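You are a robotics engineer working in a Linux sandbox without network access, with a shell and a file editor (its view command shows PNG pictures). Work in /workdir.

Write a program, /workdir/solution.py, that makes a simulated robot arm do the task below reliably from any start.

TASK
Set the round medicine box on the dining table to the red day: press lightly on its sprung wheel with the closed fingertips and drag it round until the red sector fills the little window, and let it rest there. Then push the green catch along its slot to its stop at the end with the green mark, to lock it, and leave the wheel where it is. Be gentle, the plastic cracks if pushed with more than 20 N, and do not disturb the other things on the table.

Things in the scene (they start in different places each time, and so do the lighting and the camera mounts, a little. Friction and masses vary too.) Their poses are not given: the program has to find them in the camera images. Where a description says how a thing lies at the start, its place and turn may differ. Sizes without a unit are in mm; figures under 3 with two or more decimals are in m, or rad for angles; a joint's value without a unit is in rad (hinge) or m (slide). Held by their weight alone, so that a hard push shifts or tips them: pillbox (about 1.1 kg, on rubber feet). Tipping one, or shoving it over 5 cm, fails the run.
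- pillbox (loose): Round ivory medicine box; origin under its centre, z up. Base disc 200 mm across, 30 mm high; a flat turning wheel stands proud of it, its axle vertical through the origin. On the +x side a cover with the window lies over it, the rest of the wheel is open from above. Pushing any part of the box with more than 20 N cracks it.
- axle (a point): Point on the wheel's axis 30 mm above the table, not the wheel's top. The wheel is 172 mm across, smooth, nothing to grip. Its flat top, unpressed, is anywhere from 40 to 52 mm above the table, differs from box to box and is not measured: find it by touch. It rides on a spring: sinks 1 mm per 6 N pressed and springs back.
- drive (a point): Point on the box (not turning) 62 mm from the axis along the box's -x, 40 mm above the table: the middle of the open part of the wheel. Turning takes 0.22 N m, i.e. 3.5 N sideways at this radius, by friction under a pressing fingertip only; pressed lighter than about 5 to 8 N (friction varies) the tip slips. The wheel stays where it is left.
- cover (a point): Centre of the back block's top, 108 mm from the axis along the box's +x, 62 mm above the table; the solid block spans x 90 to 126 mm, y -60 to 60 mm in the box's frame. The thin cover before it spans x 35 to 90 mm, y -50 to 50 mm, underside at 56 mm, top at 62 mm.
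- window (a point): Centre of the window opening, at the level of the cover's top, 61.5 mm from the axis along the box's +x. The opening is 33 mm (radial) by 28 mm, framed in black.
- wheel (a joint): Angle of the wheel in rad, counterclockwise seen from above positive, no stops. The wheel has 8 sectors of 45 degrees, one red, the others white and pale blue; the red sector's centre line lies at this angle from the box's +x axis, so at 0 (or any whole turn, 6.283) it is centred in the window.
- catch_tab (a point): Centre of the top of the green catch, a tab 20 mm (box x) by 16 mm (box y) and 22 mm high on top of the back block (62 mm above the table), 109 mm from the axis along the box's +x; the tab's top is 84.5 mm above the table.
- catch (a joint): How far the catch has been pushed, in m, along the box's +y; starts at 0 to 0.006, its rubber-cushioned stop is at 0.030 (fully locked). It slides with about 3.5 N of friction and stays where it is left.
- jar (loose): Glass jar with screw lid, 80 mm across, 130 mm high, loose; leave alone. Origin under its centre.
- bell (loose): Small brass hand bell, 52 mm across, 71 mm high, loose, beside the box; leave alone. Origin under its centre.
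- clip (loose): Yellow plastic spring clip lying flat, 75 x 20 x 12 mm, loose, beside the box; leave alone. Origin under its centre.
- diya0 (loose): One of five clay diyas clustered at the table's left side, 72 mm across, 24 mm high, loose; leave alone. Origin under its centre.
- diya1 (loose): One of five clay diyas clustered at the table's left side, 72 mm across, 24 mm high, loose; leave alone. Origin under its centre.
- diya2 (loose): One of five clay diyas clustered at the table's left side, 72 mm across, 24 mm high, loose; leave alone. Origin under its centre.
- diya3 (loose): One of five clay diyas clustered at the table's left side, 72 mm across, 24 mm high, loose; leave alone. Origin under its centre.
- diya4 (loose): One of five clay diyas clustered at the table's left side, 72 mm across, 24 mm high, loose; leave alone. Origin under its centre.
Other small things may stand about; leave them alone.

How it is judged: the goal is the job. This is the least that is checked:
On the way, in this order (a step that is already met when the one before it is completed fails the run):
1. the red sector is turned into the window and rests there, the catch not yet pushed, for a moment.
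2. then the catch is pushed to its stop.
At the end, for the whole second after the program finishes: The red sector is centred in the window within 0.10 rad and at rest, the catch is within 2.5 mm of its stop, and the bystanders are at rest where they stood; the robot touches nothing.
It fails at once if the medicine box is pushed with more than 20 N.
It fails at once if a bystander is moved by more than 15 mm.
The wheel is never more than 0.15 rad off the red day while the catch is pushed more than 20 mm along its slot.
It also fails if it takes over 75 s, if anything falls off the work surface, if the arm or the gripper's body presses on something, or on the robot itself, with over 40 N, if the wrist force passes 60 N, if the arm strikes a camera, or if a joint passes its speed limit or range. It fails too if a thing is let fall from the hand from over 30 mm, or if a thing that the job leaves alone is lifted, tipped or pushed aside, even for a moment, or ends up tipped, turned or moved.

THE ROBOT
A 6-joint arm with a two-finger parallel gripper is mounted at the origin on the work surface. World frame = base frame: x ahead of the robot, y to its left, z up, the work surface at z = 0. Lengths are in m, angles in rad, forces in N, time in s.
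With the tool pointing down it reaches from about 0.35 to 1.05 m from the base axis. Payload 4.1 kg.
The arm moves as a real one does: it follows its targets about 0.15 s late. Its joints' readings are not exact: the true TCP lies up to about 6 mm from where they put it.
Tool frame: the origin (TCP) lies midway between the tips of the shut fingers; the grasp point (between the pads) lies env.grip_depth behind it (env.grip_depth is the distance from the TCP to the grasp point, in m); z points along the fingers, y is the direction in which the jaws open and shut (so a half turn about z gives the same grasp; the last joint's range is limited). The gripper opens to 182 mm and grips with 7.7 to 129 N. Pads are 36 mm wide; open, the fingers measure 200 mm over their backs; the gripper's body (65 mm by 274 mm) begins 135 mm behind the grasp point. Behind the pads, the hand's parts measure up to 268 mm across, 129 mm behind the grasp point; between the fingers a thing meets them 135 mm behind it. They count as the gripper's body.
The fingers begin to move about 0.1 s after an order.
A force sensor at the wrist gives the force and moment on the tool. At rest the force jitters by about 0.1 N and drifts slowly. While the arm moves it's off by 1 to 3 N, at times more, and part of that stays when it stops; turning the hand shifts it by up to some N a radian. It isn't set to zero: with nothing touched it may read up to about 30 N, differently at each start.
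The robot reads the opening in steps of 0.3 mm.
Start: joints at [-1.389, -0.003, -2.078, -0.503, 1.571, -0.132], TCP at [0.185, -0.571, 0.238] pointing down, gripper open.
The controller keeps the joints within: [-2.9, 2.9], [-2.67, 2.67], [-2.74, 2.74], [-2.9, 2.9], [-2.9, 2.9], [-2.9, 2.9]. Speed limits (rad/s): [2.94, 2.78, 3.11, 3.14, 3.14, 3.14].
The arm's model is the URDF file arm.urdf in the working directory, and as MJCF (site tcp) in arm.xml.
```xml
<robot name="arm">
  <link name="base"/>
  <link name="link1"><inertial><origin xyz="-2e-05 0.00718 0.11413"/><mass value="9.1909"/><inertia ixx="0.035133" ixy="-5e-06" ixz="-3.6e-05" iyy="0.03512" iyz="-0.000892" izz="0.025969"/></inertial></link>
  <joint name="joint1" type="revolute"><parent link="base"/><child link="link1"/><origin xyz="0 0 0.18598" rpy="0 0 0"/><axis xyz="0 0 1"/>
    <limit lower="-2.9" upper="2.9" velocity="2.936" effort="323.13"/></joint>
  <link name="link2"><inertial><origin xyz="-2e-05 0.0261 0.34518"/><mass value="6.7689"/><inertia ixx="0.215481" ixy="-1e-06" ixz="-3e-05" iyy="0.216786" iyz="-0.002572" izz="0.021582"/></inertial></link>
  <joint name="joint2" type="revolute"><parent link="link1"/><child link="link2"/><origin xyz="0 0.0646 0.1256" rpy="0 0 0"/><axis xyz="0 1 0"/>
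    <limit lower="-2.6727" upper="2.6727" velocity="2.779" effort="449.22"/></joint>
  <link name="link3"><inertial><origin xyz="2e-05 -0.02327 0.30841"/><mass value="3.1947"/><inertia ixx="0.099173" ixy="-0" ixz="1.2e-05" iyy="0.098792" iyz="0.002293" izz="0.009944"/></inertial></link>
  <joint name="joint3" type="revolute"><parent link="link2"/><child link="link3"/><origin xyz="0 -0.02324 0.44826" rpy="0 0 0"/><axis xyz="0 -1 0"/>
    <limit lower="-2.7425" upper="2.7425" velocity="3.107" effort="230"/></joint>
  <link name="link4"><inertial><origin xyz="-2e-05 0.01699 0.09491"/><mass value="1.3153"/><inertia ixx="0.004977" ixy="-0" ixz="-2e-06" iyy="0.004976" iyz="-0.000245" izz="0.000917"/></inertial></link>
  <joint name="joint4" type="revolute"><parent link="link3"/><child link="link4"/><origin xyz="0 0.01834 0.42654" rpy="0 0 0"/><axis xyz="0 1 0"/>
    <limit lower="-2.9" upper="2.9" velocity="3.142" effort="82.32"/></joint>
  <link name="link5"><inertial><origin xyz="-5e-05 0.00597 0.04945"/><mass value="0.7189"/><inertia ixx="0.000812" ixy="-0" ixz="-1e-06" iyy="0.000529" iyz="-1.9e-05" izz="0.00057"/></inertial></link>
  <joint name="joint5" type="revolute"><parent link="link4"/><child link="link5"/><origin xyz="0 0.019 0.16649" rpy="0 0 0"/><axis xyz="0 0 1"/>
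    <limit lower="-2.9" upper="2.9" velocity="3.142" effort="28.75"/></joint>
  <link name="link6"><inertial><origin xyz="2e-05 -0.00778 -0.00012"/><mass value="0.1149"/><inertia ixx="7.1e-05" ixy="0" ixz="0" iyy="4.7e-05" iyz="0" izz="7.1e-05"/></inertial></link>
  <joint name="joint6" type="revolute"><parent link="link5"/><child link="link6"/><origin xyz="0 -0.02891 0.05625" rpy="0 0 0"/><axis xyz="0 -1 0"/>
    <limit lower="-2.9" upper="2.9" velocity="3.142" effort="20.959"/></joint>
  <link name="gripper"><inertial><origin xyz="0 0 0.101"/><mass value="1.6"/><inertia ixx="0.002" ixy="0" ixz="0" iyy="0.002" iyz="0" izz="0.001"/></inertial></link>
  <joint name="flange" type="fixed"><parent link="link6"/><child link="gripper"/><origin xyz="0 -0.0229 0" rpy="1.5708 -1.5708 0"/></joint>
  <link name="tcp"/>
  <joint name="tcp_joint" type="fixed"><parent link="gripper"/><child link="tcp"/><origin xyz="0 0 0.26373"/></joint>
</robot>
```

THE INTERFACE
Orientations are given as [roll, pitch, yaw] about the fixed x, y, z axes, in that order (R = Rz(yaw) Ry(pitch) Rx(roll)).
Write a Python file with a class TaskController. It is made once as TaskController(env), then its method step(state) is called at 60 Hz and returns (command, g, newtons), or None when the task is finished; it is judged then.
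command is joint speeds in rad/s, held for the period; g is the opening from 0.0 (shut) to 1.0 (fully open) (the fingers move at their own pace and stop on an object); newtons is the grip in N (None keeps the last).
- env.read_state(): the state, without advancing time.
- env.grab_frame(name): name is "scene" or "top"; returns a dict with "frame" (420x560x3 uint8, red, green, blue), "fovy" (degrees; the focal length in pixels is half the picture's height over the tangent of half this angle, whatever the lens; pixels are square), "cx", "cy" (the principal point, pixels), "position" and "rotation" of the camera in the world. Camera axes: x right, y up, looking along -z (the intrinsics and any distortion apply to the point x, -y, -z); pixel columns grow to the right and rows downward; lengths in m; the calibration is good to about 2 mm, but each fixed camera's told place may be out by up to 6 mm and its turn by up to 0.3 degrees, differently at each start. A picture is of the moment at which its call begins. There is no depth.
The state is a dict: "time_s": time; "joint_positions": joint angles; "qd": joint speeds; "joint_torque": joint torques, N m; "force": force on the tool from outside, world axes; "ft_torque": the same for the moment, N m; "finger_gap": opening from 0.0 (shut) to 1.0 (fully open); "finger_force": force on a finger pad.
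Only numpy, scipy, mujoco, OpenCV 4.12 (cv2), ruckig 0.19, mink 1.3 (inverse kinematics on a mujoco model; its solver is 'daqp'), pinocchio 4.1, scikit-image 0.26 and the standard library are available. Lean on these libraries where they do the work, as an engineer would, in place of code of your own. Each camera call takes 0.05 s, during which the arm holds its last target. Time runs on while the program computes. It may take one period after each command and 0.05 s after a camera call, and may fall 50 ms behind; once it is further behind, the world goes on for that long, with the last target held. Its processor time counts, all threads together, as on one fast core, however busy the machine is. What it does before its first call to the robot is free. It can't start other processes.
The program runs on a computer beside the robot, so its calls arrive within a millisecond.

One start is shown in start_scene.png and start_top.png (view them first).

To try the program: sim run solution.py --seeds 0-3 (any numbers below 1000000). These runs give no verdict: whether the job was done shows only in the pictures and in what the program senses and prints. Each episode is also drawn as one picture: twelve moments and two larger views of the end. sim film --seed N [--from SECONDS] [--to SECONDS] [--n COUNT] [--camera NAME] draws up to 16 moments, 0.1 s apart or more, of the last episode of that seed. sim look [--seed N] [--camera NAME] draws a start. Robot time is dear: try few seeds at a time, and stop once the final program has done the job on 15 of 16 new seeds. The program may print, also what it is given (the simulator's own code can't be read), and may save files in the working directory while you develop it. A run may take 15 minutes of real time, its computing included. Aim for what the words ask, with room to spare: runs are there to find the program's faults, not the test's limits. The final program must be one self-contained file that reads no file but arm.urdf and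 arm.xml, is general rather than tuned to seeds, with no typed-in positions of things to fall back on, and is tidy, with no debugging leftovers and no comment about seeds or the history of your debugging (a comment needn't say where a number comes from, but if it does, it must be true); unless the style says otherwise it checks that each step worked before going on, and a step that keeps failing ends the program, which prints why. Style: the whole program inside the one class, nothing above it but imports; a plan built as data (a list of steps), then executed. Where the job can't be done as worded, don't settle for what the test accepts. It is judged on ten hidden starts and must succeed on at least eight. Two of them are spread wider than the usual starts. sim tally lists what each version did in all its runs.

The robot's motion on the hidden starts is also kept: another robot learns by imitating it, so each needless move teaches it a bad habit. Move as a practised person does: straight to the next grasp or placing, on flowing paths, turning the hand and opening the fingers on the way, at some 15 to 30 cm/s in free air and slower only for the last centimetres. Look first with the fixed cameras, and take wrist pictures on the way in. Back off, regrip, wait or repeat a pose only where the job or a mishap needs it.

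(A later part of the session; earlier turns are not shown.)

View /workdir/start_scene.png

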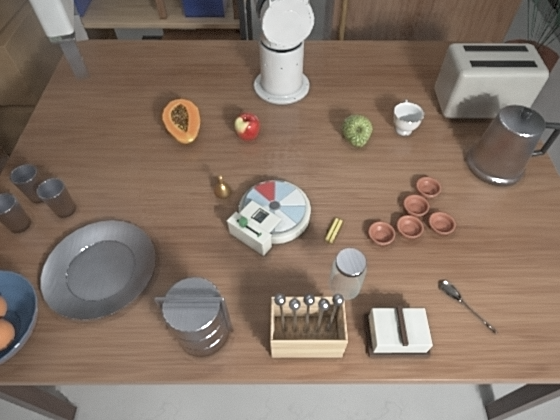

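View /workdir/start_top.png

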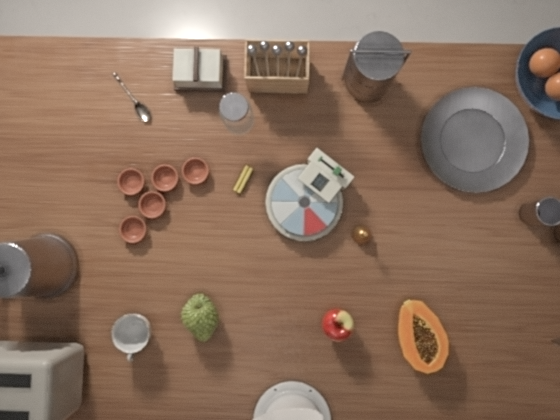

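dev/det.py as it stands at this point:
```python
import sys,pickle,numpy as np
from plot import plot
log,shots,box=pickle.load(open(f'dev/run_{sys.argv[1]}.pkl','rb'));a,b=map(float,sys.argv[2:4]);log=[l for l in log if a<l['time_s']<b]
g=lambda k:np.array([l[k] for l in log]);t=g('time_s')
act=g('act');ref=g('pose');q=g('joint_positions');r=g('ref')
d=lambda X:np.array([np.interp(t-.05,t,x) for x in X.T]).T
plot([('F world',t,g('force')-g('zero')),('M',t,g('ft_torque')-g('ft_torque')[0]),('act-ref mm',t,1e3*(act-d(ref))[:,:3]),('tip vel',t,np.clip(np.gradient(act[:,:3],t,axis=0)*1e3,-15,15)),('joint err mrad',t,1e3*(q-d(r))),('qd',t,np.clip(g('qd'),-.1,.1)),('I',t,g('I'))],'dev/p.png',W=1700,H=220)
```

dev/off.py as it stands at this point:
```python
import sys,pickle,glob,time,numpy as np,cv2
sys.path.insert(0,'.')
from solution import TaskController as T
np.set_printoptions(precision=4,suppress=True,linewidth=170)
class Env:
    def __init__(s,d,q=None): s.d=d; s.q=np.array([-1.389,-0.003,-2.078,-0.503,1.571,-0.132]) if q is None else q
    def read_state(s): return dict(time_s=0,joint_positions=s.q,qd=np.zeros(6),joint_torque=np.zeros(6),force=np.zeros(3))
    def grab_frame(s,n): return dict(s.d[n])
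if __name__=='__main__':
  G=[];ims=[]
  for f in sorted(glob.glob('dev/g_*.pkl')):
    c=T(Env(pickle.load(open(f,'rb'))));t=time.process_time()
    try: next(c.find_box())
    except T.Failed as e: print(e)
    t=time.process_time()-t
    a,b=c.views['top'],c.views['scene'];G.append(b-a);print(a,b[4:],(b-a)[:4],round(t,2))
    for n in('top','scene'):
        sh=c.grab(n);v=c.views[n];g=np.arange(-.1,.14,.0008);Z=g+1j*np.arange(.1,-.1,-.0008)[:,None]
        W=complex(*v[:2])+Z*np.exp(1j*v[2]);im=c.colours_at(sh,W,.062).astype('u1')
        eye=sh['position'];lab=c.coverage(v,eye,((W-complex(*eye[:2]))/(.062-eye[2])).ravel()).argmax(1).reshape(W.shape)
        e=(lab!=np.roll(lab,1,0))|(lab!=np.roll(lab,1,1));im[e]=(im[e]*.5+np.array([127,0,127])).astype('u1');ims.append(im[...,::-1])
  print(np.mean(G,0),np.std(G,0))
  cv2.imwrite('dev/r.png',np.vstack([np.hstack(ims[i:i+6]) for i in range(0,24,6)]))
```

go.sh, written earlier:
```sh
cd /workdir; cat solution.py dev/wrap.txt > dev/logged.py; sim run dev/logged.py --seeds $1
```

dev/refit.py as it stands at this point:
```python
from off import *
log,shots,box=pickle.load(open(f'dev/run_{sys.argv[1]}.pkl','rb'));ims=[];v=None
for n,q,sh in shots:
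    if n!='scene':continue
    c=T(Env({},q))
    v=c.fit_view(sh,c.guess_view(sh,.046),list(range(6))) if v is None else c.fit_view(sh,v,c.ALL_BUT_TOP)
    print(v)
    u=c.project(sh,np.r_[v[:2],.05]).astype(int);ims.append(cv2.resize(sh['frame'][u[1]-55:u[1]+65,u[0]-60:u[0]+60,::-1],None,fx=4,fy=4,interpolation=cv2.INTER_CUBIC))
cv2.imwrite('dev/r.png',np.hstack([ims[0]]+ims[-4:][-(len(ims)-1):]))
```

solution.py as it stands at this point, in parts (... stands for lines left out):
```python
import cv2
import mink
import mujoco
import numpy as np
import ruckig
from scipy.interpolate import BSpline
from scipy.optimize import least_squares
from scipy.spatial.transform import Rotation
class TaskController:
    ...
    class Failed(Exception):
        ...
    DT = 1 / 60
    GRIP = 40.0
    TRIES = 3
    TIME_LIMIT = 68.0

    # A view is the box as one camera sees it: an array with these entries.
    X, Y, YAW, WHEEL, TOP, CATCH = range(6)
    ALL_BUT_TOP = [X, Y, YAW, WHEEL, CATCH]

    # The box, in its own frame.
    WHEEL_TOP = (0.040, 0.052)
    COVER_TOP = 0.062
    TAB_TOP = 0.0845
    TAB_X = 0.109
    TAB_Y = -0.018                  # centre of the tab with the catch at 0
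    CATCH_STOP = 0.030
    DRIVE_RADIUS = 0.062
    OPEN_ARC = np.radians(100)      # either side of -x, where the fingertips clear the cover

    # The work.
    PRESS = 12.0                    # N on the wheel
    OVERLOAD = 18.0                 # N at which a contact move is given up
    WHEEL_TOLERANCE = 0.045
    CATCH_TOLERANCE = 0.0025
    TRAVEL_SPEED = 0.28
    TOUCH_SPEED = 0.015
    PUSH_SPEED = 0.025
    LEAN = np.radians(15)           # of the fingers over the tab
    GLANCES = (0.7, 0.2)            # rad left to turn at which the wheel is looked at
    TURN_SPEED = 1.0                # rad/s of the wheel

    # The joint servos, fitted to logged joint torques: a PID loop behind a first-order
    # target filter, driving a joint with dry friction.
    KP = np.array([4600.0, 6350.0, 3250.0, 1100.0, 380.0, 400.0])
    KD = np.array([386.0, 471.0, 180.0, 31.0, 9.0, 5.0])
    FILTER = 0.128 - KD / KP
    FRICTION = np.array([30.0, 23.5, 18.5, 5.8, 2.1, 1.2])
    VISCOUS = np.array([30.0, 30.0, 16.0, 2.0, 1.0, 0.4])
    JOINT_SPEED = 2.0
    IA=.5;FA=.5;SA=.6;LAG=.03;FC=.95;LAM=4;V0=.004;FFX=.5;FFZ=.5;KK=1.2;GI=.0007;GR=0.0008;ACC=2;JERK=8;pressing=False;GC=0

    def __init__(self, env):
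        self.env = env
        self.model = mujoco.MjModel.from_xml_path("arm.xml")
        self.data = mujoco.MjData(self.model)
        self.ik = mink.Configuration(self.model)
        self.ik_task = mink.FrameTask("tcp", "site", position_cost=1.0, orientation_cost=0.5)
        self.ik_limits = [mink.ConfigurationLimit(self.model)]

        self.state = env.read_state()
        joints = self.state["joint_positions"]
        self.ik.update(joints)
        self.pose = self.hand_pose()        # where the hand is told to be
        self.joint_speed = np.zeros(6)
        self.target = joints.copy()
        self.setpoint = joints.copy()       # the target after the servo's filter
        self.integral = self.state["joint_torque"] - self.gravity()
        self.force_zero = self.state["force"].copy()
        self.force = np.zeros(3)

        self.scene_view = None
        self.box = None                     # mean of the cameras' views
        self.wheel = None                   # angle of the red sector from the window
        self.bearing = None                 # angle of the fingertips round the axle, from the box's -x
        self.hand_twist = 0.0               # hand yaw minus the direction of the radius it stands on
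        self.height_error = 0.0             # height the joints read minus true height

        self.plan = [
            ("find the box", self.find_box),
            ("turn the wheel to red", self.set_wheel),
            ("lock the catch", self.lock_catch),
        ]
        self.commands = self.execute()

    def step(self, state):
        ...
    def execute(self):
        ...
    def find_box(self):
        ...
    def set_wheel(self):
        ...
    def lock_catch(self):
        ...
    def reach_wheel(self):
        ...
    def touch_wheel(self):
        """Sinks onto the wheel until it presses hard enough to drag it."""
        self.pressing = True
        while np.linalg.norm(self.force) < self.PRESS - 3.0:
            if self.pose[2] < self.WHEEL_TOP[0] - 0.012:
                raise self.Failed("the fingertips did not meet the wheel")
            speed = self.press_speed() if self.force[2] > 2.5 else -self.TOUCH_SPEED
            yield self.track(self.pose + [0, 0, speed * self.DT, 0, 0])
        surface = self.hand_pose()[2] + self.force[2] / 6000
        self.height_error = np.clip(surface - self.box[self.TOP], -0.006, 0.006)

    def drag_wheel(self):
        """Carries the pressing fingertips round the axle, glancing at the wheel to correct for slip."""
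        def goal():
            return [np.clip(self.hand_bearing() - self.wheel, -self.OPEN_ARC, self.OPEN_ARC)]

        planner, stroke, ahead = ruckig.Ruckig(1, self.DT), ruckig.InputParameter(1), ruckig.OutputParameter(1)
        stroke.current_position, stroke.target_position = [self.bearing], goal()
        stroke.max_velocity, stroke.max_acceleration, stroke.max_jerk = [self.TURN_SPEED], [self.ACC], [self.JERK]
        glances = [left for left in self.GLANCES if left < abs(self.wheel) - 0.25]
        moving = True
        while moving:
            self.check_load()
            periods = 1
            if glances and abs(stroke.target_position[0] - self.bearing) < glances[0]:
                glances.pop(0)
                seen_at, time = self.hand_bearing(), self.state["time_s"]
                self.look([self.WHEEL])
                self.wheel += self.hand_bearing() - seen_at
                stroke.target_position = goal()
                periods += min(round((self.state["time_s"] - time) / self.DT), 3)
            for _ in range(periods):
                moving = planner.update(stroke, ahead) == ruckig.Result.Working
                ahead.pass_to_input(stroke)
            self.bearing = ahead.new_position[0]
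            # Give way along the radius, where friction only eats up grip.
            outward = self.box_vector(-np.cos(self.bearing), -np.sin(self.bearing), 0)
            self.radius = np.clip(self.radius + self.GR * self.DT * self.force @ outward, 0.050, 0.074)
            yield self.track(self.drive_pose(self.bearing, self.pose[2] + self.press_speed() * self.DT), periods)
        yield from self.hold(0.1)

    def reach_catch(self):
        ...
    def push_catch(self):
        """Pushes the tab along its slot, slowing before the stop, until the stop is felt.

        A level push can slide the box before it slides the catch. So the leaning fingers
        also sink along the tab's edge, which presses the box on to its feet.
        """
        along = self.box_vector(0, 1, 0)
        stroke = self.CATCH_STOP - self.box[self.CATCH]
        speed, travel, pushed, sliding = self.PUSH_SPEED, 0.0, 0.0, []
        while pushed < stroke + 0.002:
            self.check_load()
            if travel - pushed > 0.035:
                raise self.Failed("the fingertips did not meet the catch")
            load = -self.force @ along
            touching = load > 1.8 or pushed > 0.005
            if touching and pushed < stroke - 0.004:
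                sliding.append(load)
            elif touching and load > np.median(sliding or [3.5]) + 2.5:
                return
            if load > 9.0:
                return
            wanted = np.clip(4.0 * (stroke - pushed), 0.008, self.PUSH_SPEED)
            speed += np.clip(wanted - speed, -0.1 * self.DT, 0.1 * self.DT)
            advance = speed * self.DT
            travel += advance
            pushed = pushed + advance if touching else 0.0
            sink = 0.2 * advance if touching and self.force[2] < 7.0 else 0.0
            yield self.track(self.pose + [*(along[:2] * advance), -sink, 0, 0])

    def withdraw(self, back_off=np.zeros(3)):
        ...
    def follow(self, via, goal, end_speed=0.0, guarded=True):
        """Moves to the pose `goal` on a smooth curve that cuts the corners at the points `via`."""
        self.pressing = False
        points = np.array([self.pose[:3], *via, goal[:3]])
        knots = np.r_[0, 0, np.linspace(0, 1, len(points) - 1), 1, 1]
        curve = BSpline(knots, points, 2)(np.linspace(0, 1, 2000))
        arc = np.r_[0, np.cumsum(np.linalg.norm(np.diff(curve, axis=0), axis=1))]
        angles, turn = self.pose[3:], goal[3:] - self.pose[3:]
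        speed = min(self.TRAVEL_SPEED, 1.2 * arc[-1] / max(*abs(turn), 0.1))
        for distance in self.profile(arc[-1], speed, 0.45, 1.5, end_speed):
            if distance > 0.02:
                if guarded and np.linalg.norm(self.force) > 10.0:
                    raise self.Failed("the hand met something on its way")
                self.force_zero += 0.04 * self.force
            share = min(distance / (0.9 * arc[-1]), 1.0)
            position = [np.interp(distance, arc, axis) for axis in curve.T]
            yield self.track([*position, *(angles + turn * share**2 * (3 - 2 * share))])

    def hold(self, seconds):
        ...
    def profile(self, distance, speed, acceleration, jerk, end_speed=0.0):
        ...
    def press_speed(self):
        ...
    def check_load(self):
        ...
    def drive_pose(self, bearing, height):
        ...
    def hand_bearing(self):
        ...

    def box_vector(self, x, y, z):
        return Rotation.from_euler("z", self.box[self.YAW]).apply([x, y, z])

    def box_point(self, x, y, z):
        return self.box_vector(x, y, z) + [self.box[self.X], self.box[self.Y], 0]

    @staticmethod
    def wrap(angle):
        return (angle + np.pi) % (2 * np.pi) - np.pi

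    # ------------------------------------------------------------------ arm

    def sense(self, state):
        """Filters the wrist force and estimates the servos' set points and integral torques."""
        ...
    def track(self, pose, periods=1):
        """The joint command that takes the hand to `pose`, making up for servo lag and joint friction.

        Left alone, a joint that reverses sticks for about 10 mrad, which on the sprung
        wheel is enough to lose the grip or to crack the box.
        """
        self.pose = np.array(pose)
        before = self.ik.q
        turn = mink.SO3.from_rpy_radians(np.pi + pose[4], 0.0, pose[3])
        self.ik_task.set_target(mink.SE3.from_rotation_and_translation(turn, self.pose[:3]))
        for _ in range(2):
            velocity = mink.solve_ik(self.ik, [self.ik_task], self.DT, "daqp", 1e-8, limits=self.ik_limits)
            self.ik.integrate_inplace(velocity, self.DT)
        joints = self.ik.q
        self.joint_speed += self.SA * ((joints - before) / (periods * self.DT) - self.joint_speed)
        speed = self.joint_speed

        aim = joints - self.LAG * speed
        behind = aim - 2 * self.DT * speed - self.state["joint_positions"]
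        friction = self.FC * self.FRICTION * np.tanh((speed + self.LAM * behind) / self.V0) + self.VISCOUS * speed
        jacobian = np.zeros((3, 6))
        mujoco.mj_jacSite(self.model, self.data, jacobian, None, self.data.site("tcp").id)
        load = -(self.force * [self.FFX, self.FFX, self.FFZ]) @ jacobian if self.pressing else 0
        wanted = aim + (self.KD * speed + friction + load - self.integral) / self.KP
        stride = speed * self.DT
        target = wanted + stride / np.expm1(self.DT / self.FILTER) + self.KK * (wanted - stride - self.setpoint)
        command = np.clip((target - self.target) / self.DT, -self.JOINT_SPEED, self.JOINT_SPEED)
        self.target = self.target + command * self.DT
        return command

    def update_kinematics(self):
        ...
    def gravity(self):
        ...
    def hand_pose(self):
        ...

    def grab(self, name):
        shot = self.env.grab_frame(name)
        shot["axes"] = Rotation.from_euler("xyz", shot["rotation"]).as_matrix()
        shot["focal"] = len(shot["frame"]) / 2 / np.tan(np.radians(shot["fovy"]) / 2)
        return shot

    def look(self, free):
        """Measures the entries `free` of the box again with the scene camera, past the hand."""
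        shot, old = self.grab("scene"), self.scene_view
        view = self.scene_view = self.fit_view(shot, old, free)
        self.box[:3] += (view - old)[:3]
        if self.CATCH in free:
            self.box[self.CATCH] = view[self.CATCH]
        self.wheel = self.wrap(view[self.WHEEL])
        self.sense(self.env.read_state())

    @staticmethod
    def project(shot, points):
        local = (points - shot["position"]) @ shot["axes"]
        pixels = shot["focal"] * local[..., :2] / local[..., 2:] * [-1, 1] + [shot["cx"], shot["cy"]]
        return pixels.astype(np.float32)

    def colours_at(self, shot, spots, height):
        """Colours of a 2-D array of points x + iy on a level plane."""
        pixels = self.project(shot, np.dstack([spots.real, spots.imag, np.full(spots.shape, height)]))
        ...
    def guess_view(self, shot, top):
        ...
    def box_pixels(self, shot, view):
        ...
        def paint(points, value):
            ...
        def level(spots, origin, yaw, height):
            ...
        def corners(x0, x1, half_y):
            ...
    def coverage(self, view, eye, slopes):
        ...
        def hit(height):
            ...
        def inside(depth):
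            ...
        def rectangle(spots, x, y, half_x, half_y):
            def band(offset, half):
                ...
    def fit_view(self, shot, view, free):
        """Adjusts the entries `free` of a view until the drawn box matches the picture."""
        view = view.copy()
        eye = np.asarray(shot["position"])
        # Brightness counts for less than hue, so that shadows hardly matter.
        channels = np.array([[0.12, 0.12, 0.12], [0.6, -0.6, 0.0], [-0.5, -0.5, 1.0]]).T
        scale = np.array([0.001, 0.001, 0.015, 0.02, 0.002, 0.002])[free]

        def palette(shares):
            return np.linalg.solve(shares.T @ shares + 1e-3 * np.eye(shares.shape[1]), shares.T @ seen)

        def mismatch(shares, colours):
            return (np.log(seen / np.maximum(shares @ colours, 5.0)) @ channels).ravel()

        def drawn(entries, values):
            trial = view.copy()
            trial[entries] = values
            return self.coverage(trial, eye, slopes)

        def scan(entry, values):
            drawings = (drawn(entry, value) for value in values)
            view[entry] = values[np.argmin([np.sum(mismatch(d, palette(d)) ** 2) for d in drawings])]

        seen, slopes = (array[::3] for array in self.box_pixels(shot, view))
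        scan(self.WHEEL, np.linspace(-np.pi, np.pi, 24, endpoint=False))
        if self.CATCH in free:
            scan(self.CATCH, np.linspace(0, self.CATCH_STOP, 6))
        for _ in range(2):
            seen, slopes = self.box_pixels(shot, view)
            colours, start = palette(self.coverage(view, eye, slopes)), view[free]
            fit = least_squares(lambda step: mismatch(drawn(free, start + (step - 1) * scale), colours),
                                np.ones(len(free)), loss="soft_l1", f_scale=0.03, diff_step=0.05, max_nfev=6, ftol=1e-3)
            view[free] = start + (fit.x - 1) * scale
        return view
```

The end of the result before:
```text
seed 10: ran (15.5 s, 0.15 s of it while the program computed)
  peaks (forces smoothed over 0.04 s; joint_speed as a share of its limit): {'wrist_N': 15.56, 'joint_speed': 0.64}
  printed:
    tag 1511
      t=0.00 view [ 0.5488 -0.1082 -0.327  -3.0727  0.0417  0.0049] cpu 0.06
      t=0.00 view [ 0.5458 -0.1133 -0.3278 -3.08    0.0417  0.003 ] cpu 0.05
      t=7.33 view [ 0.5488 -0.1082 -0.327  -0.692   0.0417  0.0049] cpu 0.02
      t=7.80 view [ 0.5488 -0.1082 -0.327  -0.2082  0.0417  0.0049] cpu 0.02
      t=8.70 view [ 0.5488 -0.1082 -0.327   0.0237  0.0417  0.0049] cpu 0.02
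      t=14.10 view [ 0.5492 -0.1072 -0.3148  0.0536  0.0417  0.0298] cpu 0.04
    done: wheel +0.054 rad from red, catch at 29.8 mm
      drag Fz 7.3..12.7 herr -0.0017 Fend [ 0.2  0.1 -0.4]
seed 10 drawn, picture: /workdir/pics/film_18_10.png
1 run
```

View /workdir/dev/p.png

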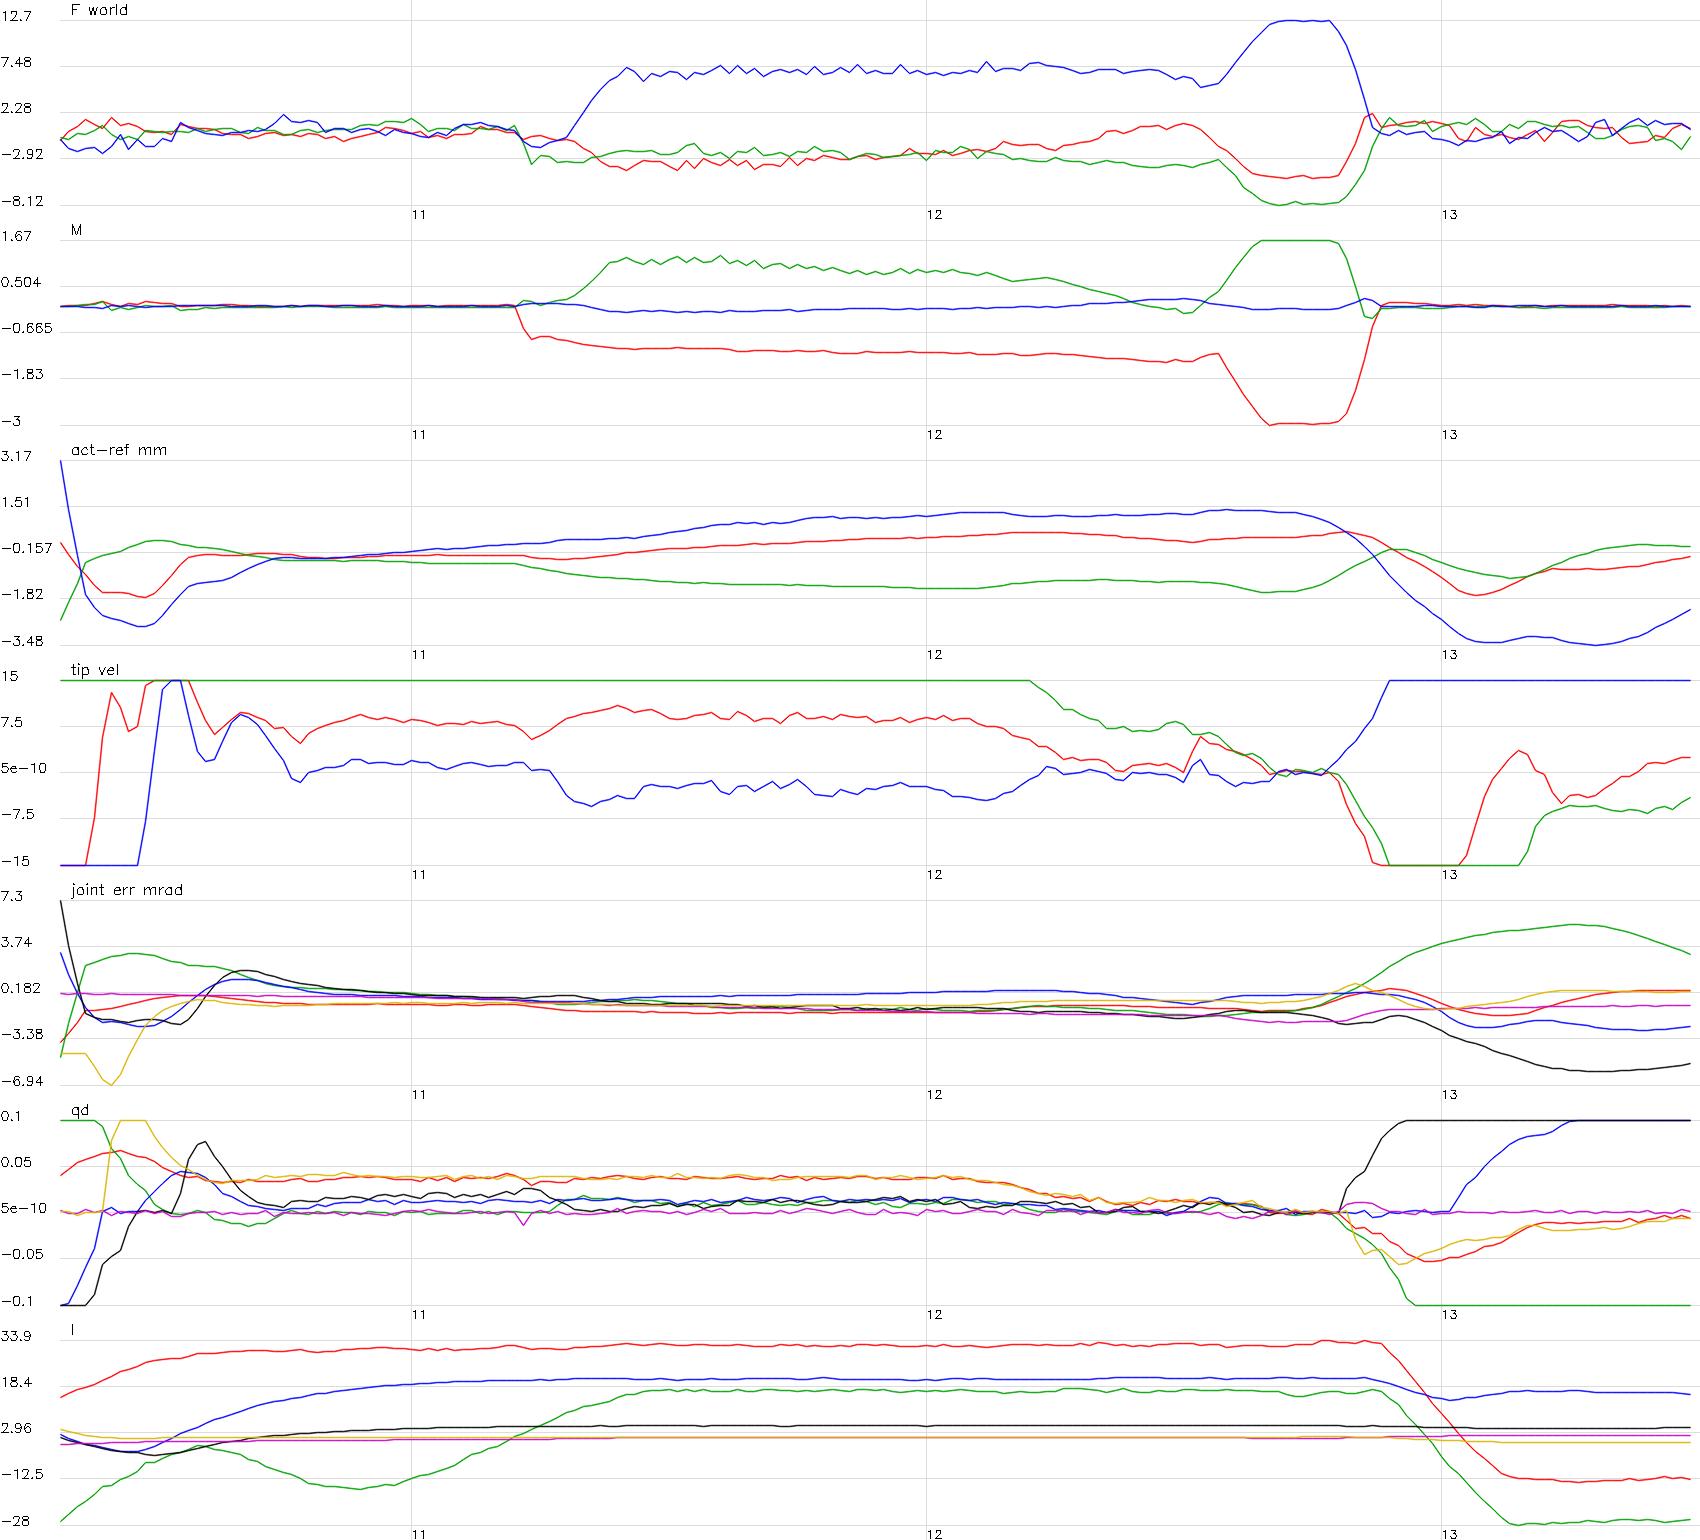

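```bash
cd /workdir; python3 dev/refit.py 1511;python3 dev/det.py 1511 8.2 9.3
```

View /workdir/dev/r.png

View /workdir/dev/p.png

```text
[ 0.5488 -0.1082 -0.327  -3.0727  0.0417  0.0049]
[ 0.5488 -0.1082 -0.3277 -0.6923  0.0417  0.0049]
[ 0.5488 -0.1083 -0.3251 -0.2108  0.0417  0.0046]
[ 0.5488 -0.1082 -0.3246  0.0228  0.0417  0.0045]
[ 0.5491 -0.1072 -0.3147  0.0537  0.0417  0.0298]
```

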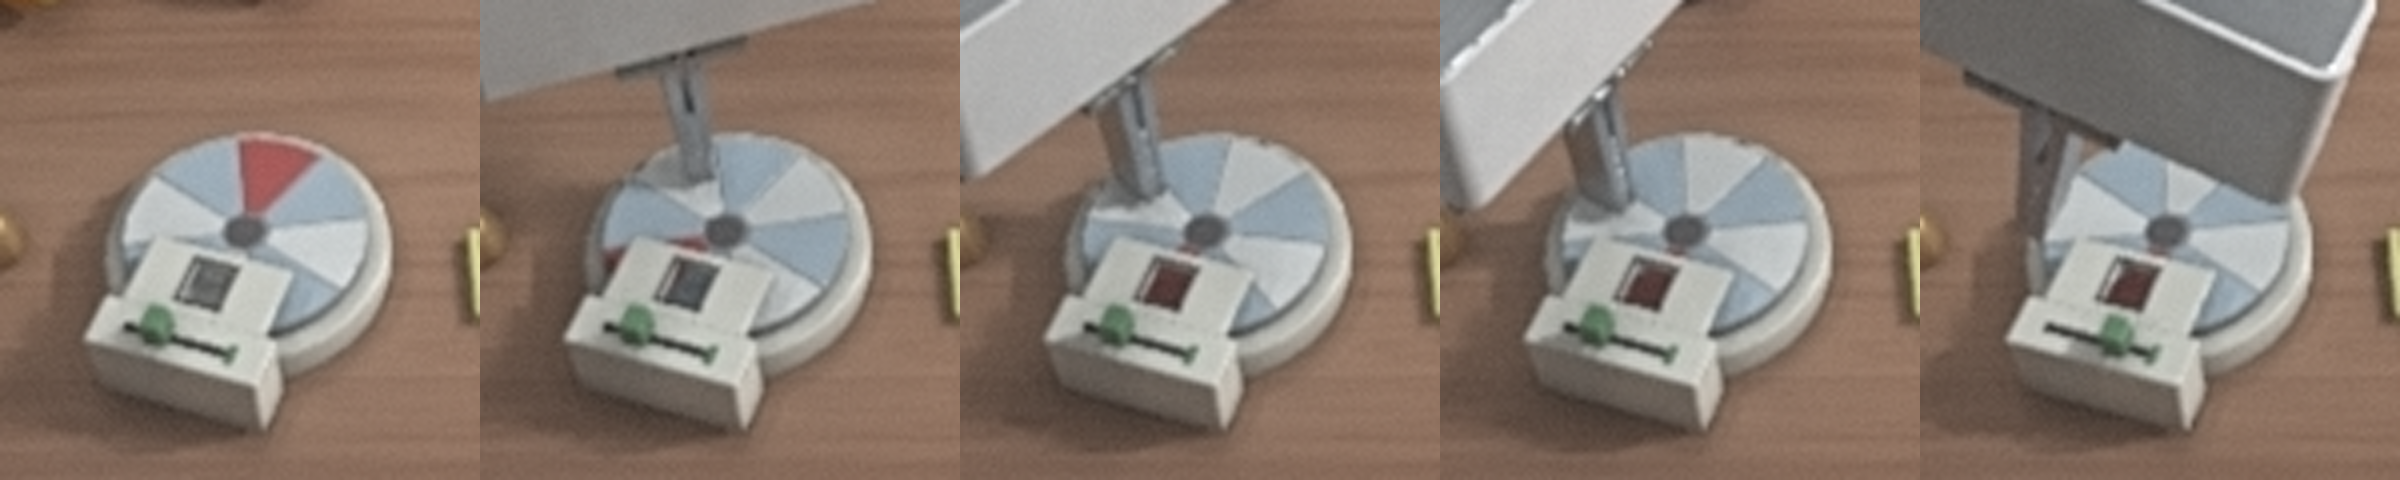

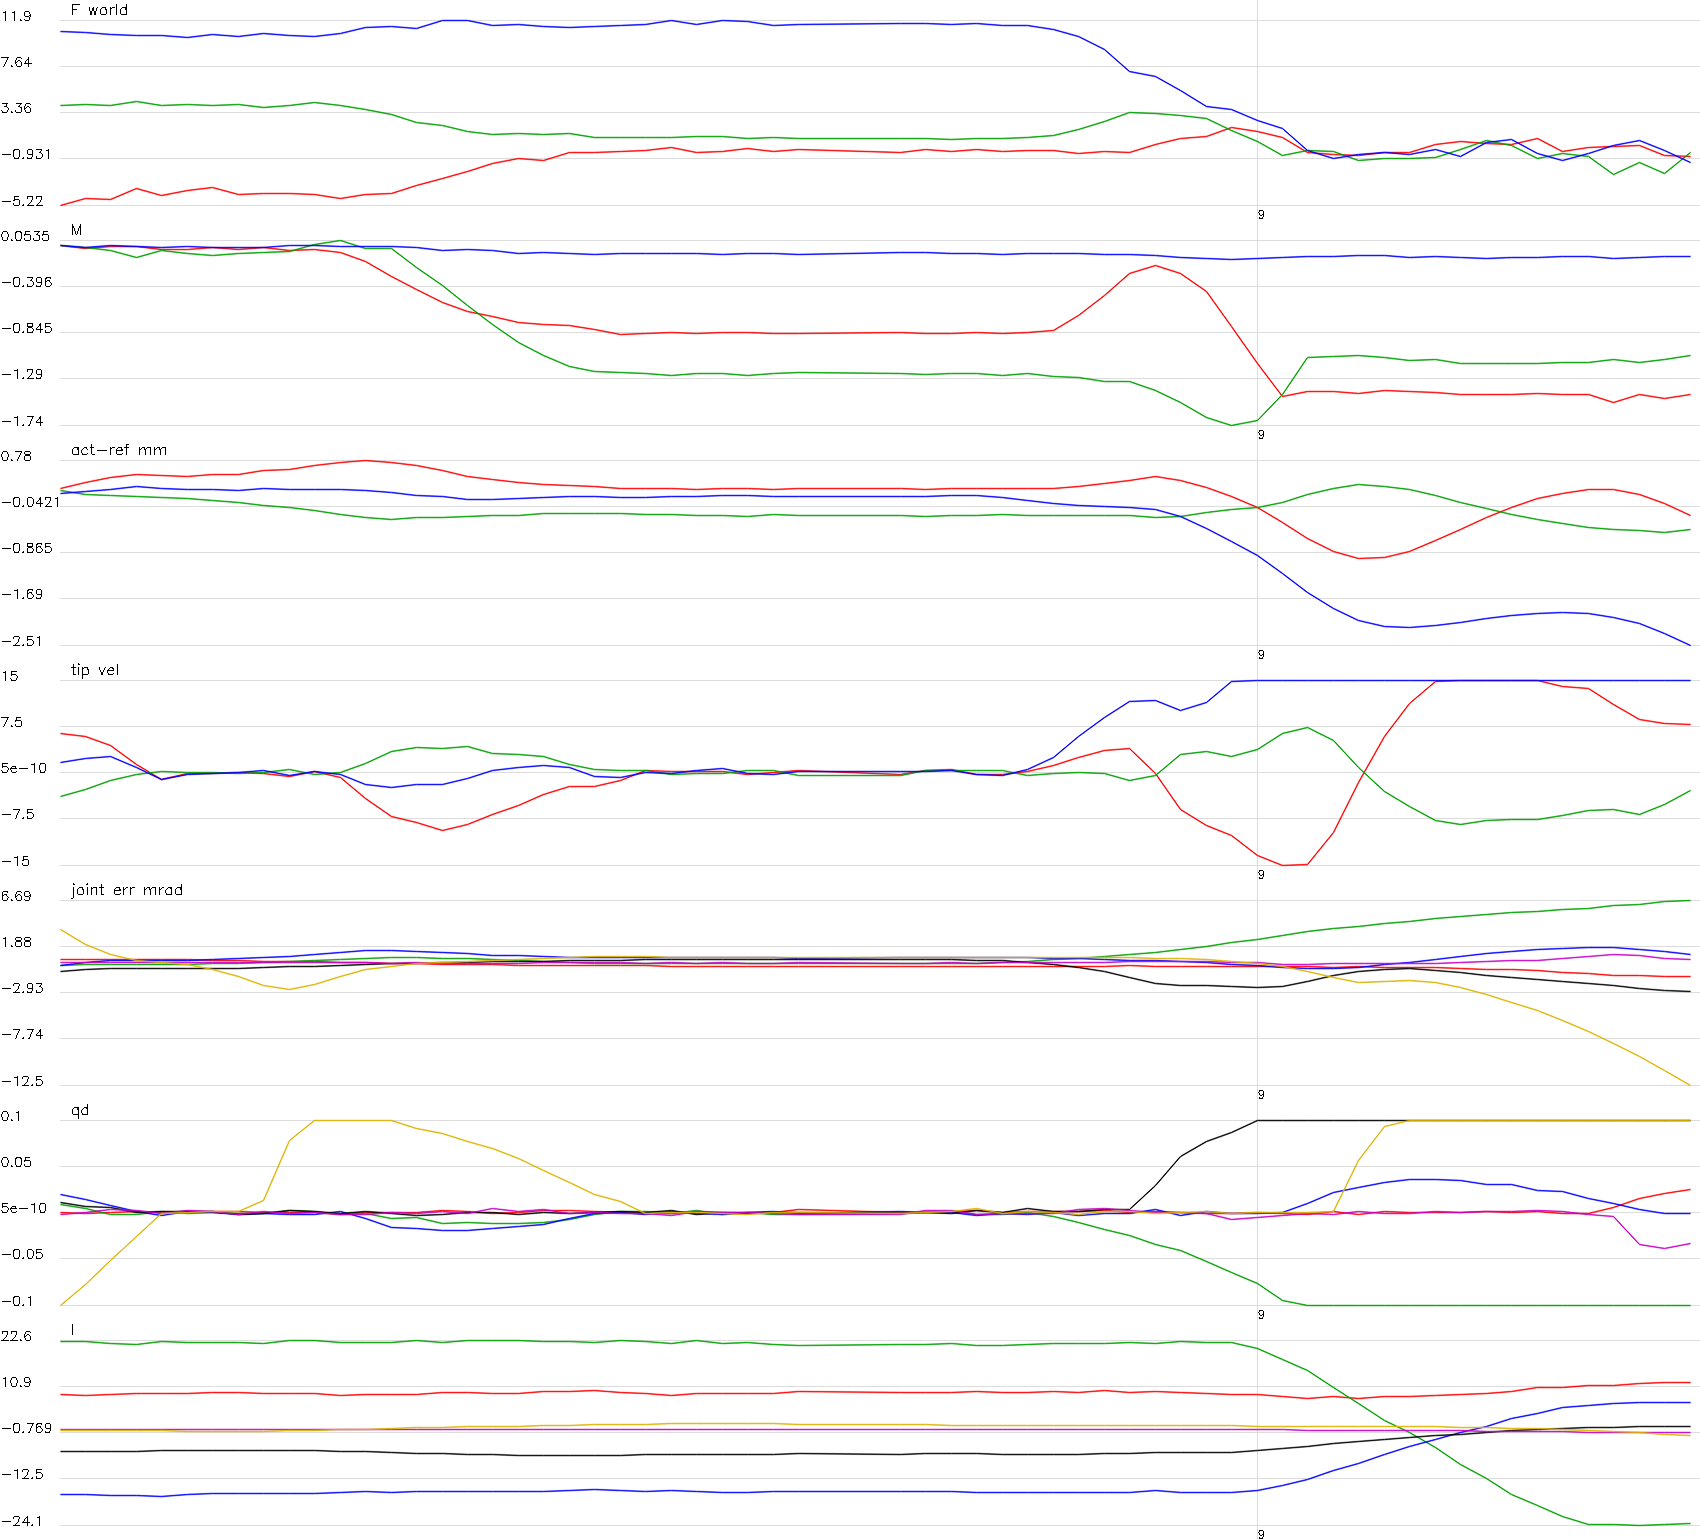

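```bash
cd /workdir; python3 - <<'E'
s=open('solution.py').read()
def rep(a,b):
    global s
    assert a in s,a
    s=s.replace(a,b)
def cut(a,b,new):
    global s
    i=s.index(a);j=s.index(b,i);s=s[:i]+new+s[j:]
cut("    IA=.5","\n    def __init__","")
for k,v in dict(IA='0.5',FA='0.5',SA='0.6',LAG='0.03',FC='0.95',LAM='4.0',V0='0.004',KK='1.2',GI='self.PRESS_GAIN',GR='self.RADIAL_GAIN',ACC='2.0',JERK='8.0').items():
    import re
    s=re.sub(r'self\.%s\b'%k,v,s)
rep("-(self.force * [self.FFX, self.FFX, self.FFZ]) @ jacobian if self.pressing else 0","-0.5 * self.force @ jacobian if self.in_contact else 0.0")
s=s.replace("self.pressing","self.in_contact")
rep("    OVERLOAD =","    PRESS_GAIN = 0.0007             # m/s per N\n    RADIAL_GAIN = 0.0008            # m/s per N\n    OVERLOAD =")
rep("    COVER_TOP =","    WHEEL_SPRING = 6000.0           # N/m\n    COVER_TOP =")
rep("/ 6000","/ self.WHEEL_SPRING")
rep("        self.force = np.zeros(3)\n","        self.force = np.zeros(3)\n        self.in_contact = False\n")
rep("        self.hand_twist = 0.0 ","        self.radius = self.DRIVE_RADIUS     # their distance from the axle\n        self.hand_twist = 0.0 ")
cut("    def look(","    @staticmethod\n    def project",'''    def look(self, free):
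        """Measures the entries `free` of the box again with the scene camera, past the hand."""
        sink = np.zeros(6)
        if self.in_contact:
            sink[self.TOP] = self.force[2] / self.WHEEL_SPRING
        view = self.fit_view(self.grab("scene"), self.scene_view - sink, free) + sink
        self.box[:3] += (view - self.scene_view)[:3]
        self.scene_view = view
        self.wheel = self.wrap(view[self.WHEEL])
        if self.CATCH in free:
            self.box[self.CATCH] = view[self.CATCH]
        self.sense(self.env.read_state())

''')
cut("        def scan(","        seen, slopes = (",'''        def misfit(shares):
            # Tying red and blue to white keeps the sectors apart when the red one is nearly hidden.
            colours = palette(shares)
            colours[-3:-1] = colours[-1] * np.array([[0.9, 0.38, 0.38], [0.84, 0.92, 1.0]])
            return np.sum(mismatch(shares, colours) ** 2)

        def scan(entry, values):
            view[entry] = min(values, key=lambda value: misfit(drawn(entry, value)))

''')
rep('''        def goal():
            return [np.clip(self.hand_bearing() - self.wheel, -self.OPEN_ARC, self.OPEN_ARC)]
''','''        glances = [left for left in self.GLANCES if left < abs(self.wheel) - 0.25]

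        def goal():
            # Aim short while a glance is still to come, so that the stroke need not turn back.
            turn = 0.05 * len(glances) * np.sign(self.wheel) - self.wheel
            return [np.clip(self.hand_bearing() + turn, -self.OPEN_ARC, self.OPEN_ARC)]
''')
rep('''        glances = [left for left in self.GLANCES if left < abs(self.wheel) - 0.25]
        moving''','        moving')
rep("GLANCES = (0.7, 0.2) ","GLANCES = (0.6, 0.15)")
rep("np.median(sliding or [3.5]) + 2.5","np.median(sliding or [3.5]) + 1.8")
rep("if load > 9.0:","if load > 8.0:")
rep("np.clip(4.0 * (stroke - pushed), 0.008,","np.clip(4.0 * (stroke - pushed - 0.001), 0.006,")
rep("touching and self.force[2] < 7.0","touching and self.force[2] < 4.5")
open('solution.py','w').write(s)
E
python3 dev/off.py | tail -13; sed -i 's/c.fit_view(sh,v,c.ALL_BUT_TOP)/c.fit_view(sh,v,list(range(6)))/' dev/refit.py; python3 dev/refit.py 1511; bash dev/go.sh 0-3
```

```text
[ 0.5488 -0.1082 -0.327  -3.0727  0.0417  0.0049]
[ 0.5487 -0.1083 -0.3267 -0.6832  0.0415  0.0049]
[ 0.5489 -0.1081 -0.3271 -0.2129  0.0425  0.0046]
[ 0.5489 -0.108  -0.3272  0.0188  0.0428  0.0045]
[ 0.5493 -0.1071 -0.317  -3.0863  0.0421  0.03  ]
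seed 0: ran (14.27 s, 0.13 s of it while the program computed)
  peaks (forces smoothed over 0.04 s; joint_speed as a share of its limit): {'wrist_N': 16.32, 'joint_speed': 0.45}
  printed:
    tag 2282
      t=0.00 view [ 0.4829 -0.0629 -0.5902 -1.6082  0.0531  0.0043] cpu 0.07
      t=0.00 view [ 0.4966 -0.0624 -0.5816 -1.6234  0.0531  0.0031] cpu 0.07
      t=5.98 view [ 0.4829 -0.0629 -0.5902 -0.7829  0.0511  0.0043] cpu 0.02
      t=6.53 view [ 0.4829 -0.0629 -0.5902 -0.2041  0.0515  0.0043] cpu 0.02
      t=7.17 view [ 0.4829 -0.0629 -0.5902  0.0091  0.0513  0.0043] cpu 0.02
      t=12.92 view [ 0.4838 -0.0623 -0.5796 -3.1557  0.0531  0.03  ] cpu 0.03
    done: wheel +3.128 rad from red, catch at 30.0 mm
      drag Fz 4.9..13.9 herr -0.0035 Fend [ 0.4 -0.2 -0.3]
seed 1: ran (14.97 s, 0.11 s of it while the program computed)
  peaks (forces smoothed over 0.04 s; joint_speed as a share of its limit): {'wrist_N': 13.4, 'joint_speed': 0.53}
  printed:
    tag 548
      t=0.00 view [0.6104 0.0536 0.4442 2.2341 0.0443 0.0056] cpu 0.06
      t=0.00 view [0.6026 0.0622 0.4417 2.2385 0.0443 0.006 ] cpu 0.05
      t=6.66 view [0.6104 0.0536 0.4442 0.7697 0.0426 0.0056] cpu 0.02
      t=7.19 view [0.6104 0.0536 0.4442 0.2323 0.043  0.0056] cpu 0.02
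      t=7.89 view [ 0.6104  0.0536  0.4442 -0.0076  0.0425  0.0056] cpu 0.02
      t=13.62 view [0.6104 0.0543 0.4534 1.5602 0.0443 0.0304] cpu 0.04
    done: wheel +1.560 rad from red, catch at 30.4 mm
      drag Fz 6.7..12.2 herr -0.0009 Fend [ 0.  -0.2 -0.4]
seed 2: ran (15.31 s, 0.11 s of it while the program computed)
  peaks (forces smoothed over 0.04 s; joint_speed as a share of its limit): {'wrist_N': 15.91, 'joint_speed': 0.64}
  printed:
    tag 172
      t=0.00 view [ 0.5361  0.0038 -0.2626 -2.6476  0.0493  0.0017] cpu 0.06
      t=0.00 view [ 0.5425 -0.0012 -0.2624 -2.6527  0.0493  0.0003] cpu 0.06
      t=7.21 view [ 0.5361  0.0038 -0.2626 -0.686   0.0478  0.0017] cpu 0.03
      t=7.67 view [ 0.5361  0.0038 -0.2626 -0.2626  0.0477  0.0017] cpu 0.02
      t=8.46 view [ 0.5361  0.0038 -0.2626  0.0368  0.0475  0.0017] cpu 0.02
      t=13.96 view [ 0.5366  0.0036 -0.2534  0.0268  0.0493  0.0294] cpu 0.04
    done: wheel +0.027 rad from red, catch at 29.4 mm
      drag Fz 5.6..12.4 herr -0.0024 Fend [ 0.1  0.1 -0.4]
seed 3: ran (18.26 s, 0.11 s of it while the program computed)
  peaks (forces smoothed over 0.04 s; joint_speed as a share of its limit): {'wrist_N': 19.16, 'joint_speed': 0.51}
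  printed:
    tag 2007
      t=0.00 view [ 0.5312 -0.0533  0.4304  1.1503  0.0441  0.0019] cpu 0.06
      t=0.00 view [ 0.5307 -0.0567  0.4289  1.1497  0.0441  0.0024] cpu 0.06
      t=4.99 view [ 0.5312 -0.0533  0.4304  0.8623  0.0424  0.0019] cpu 0.02
      t=5.61 view [ 0.5312 -0.0533  0.4304  0.3992  0.0429  0.0019] cpu 0.02
    turn the wheel to red, try 1: the force on the box rose to 19 N
      t=10.84 view [ 0.5312 -0.0533  0.4304 -0.0182  0.0428  0.0019] cpu 0.02
      t=16.91 view [ 0.5314 -0.0511  0.4375 -0.0187  0.0441  0.0305] cpu 0.04
    done: wheel -0.019 rad from red, catch at 30.5 mm
      drag Fz 4.6..13.3 herr -0.0004 Fend [-0.1  0.3 -0.5]
seed 0 drawn, picture: /workdir/pics/film_22_0.png
seed 1 drawn, picture: /workdir/pics/film_22_1.png
seed 2 drawn, picture: /workdir/pics/film_22_2.png
seed 3 drawn, picture: /workdir/pics/film_22_3.png
4 run
Traceback (most recent call last):
  File "/workdir/dev/off.py", line 16, in <module>
    a,b=c.views['top'],c.views['scene'];G.append(b-a);print(a,b[4:],(b-a)[:4],round(t,2))
        ^^^^^^^
AttributeError: 'TaskController' object has no attribute 'views'
```

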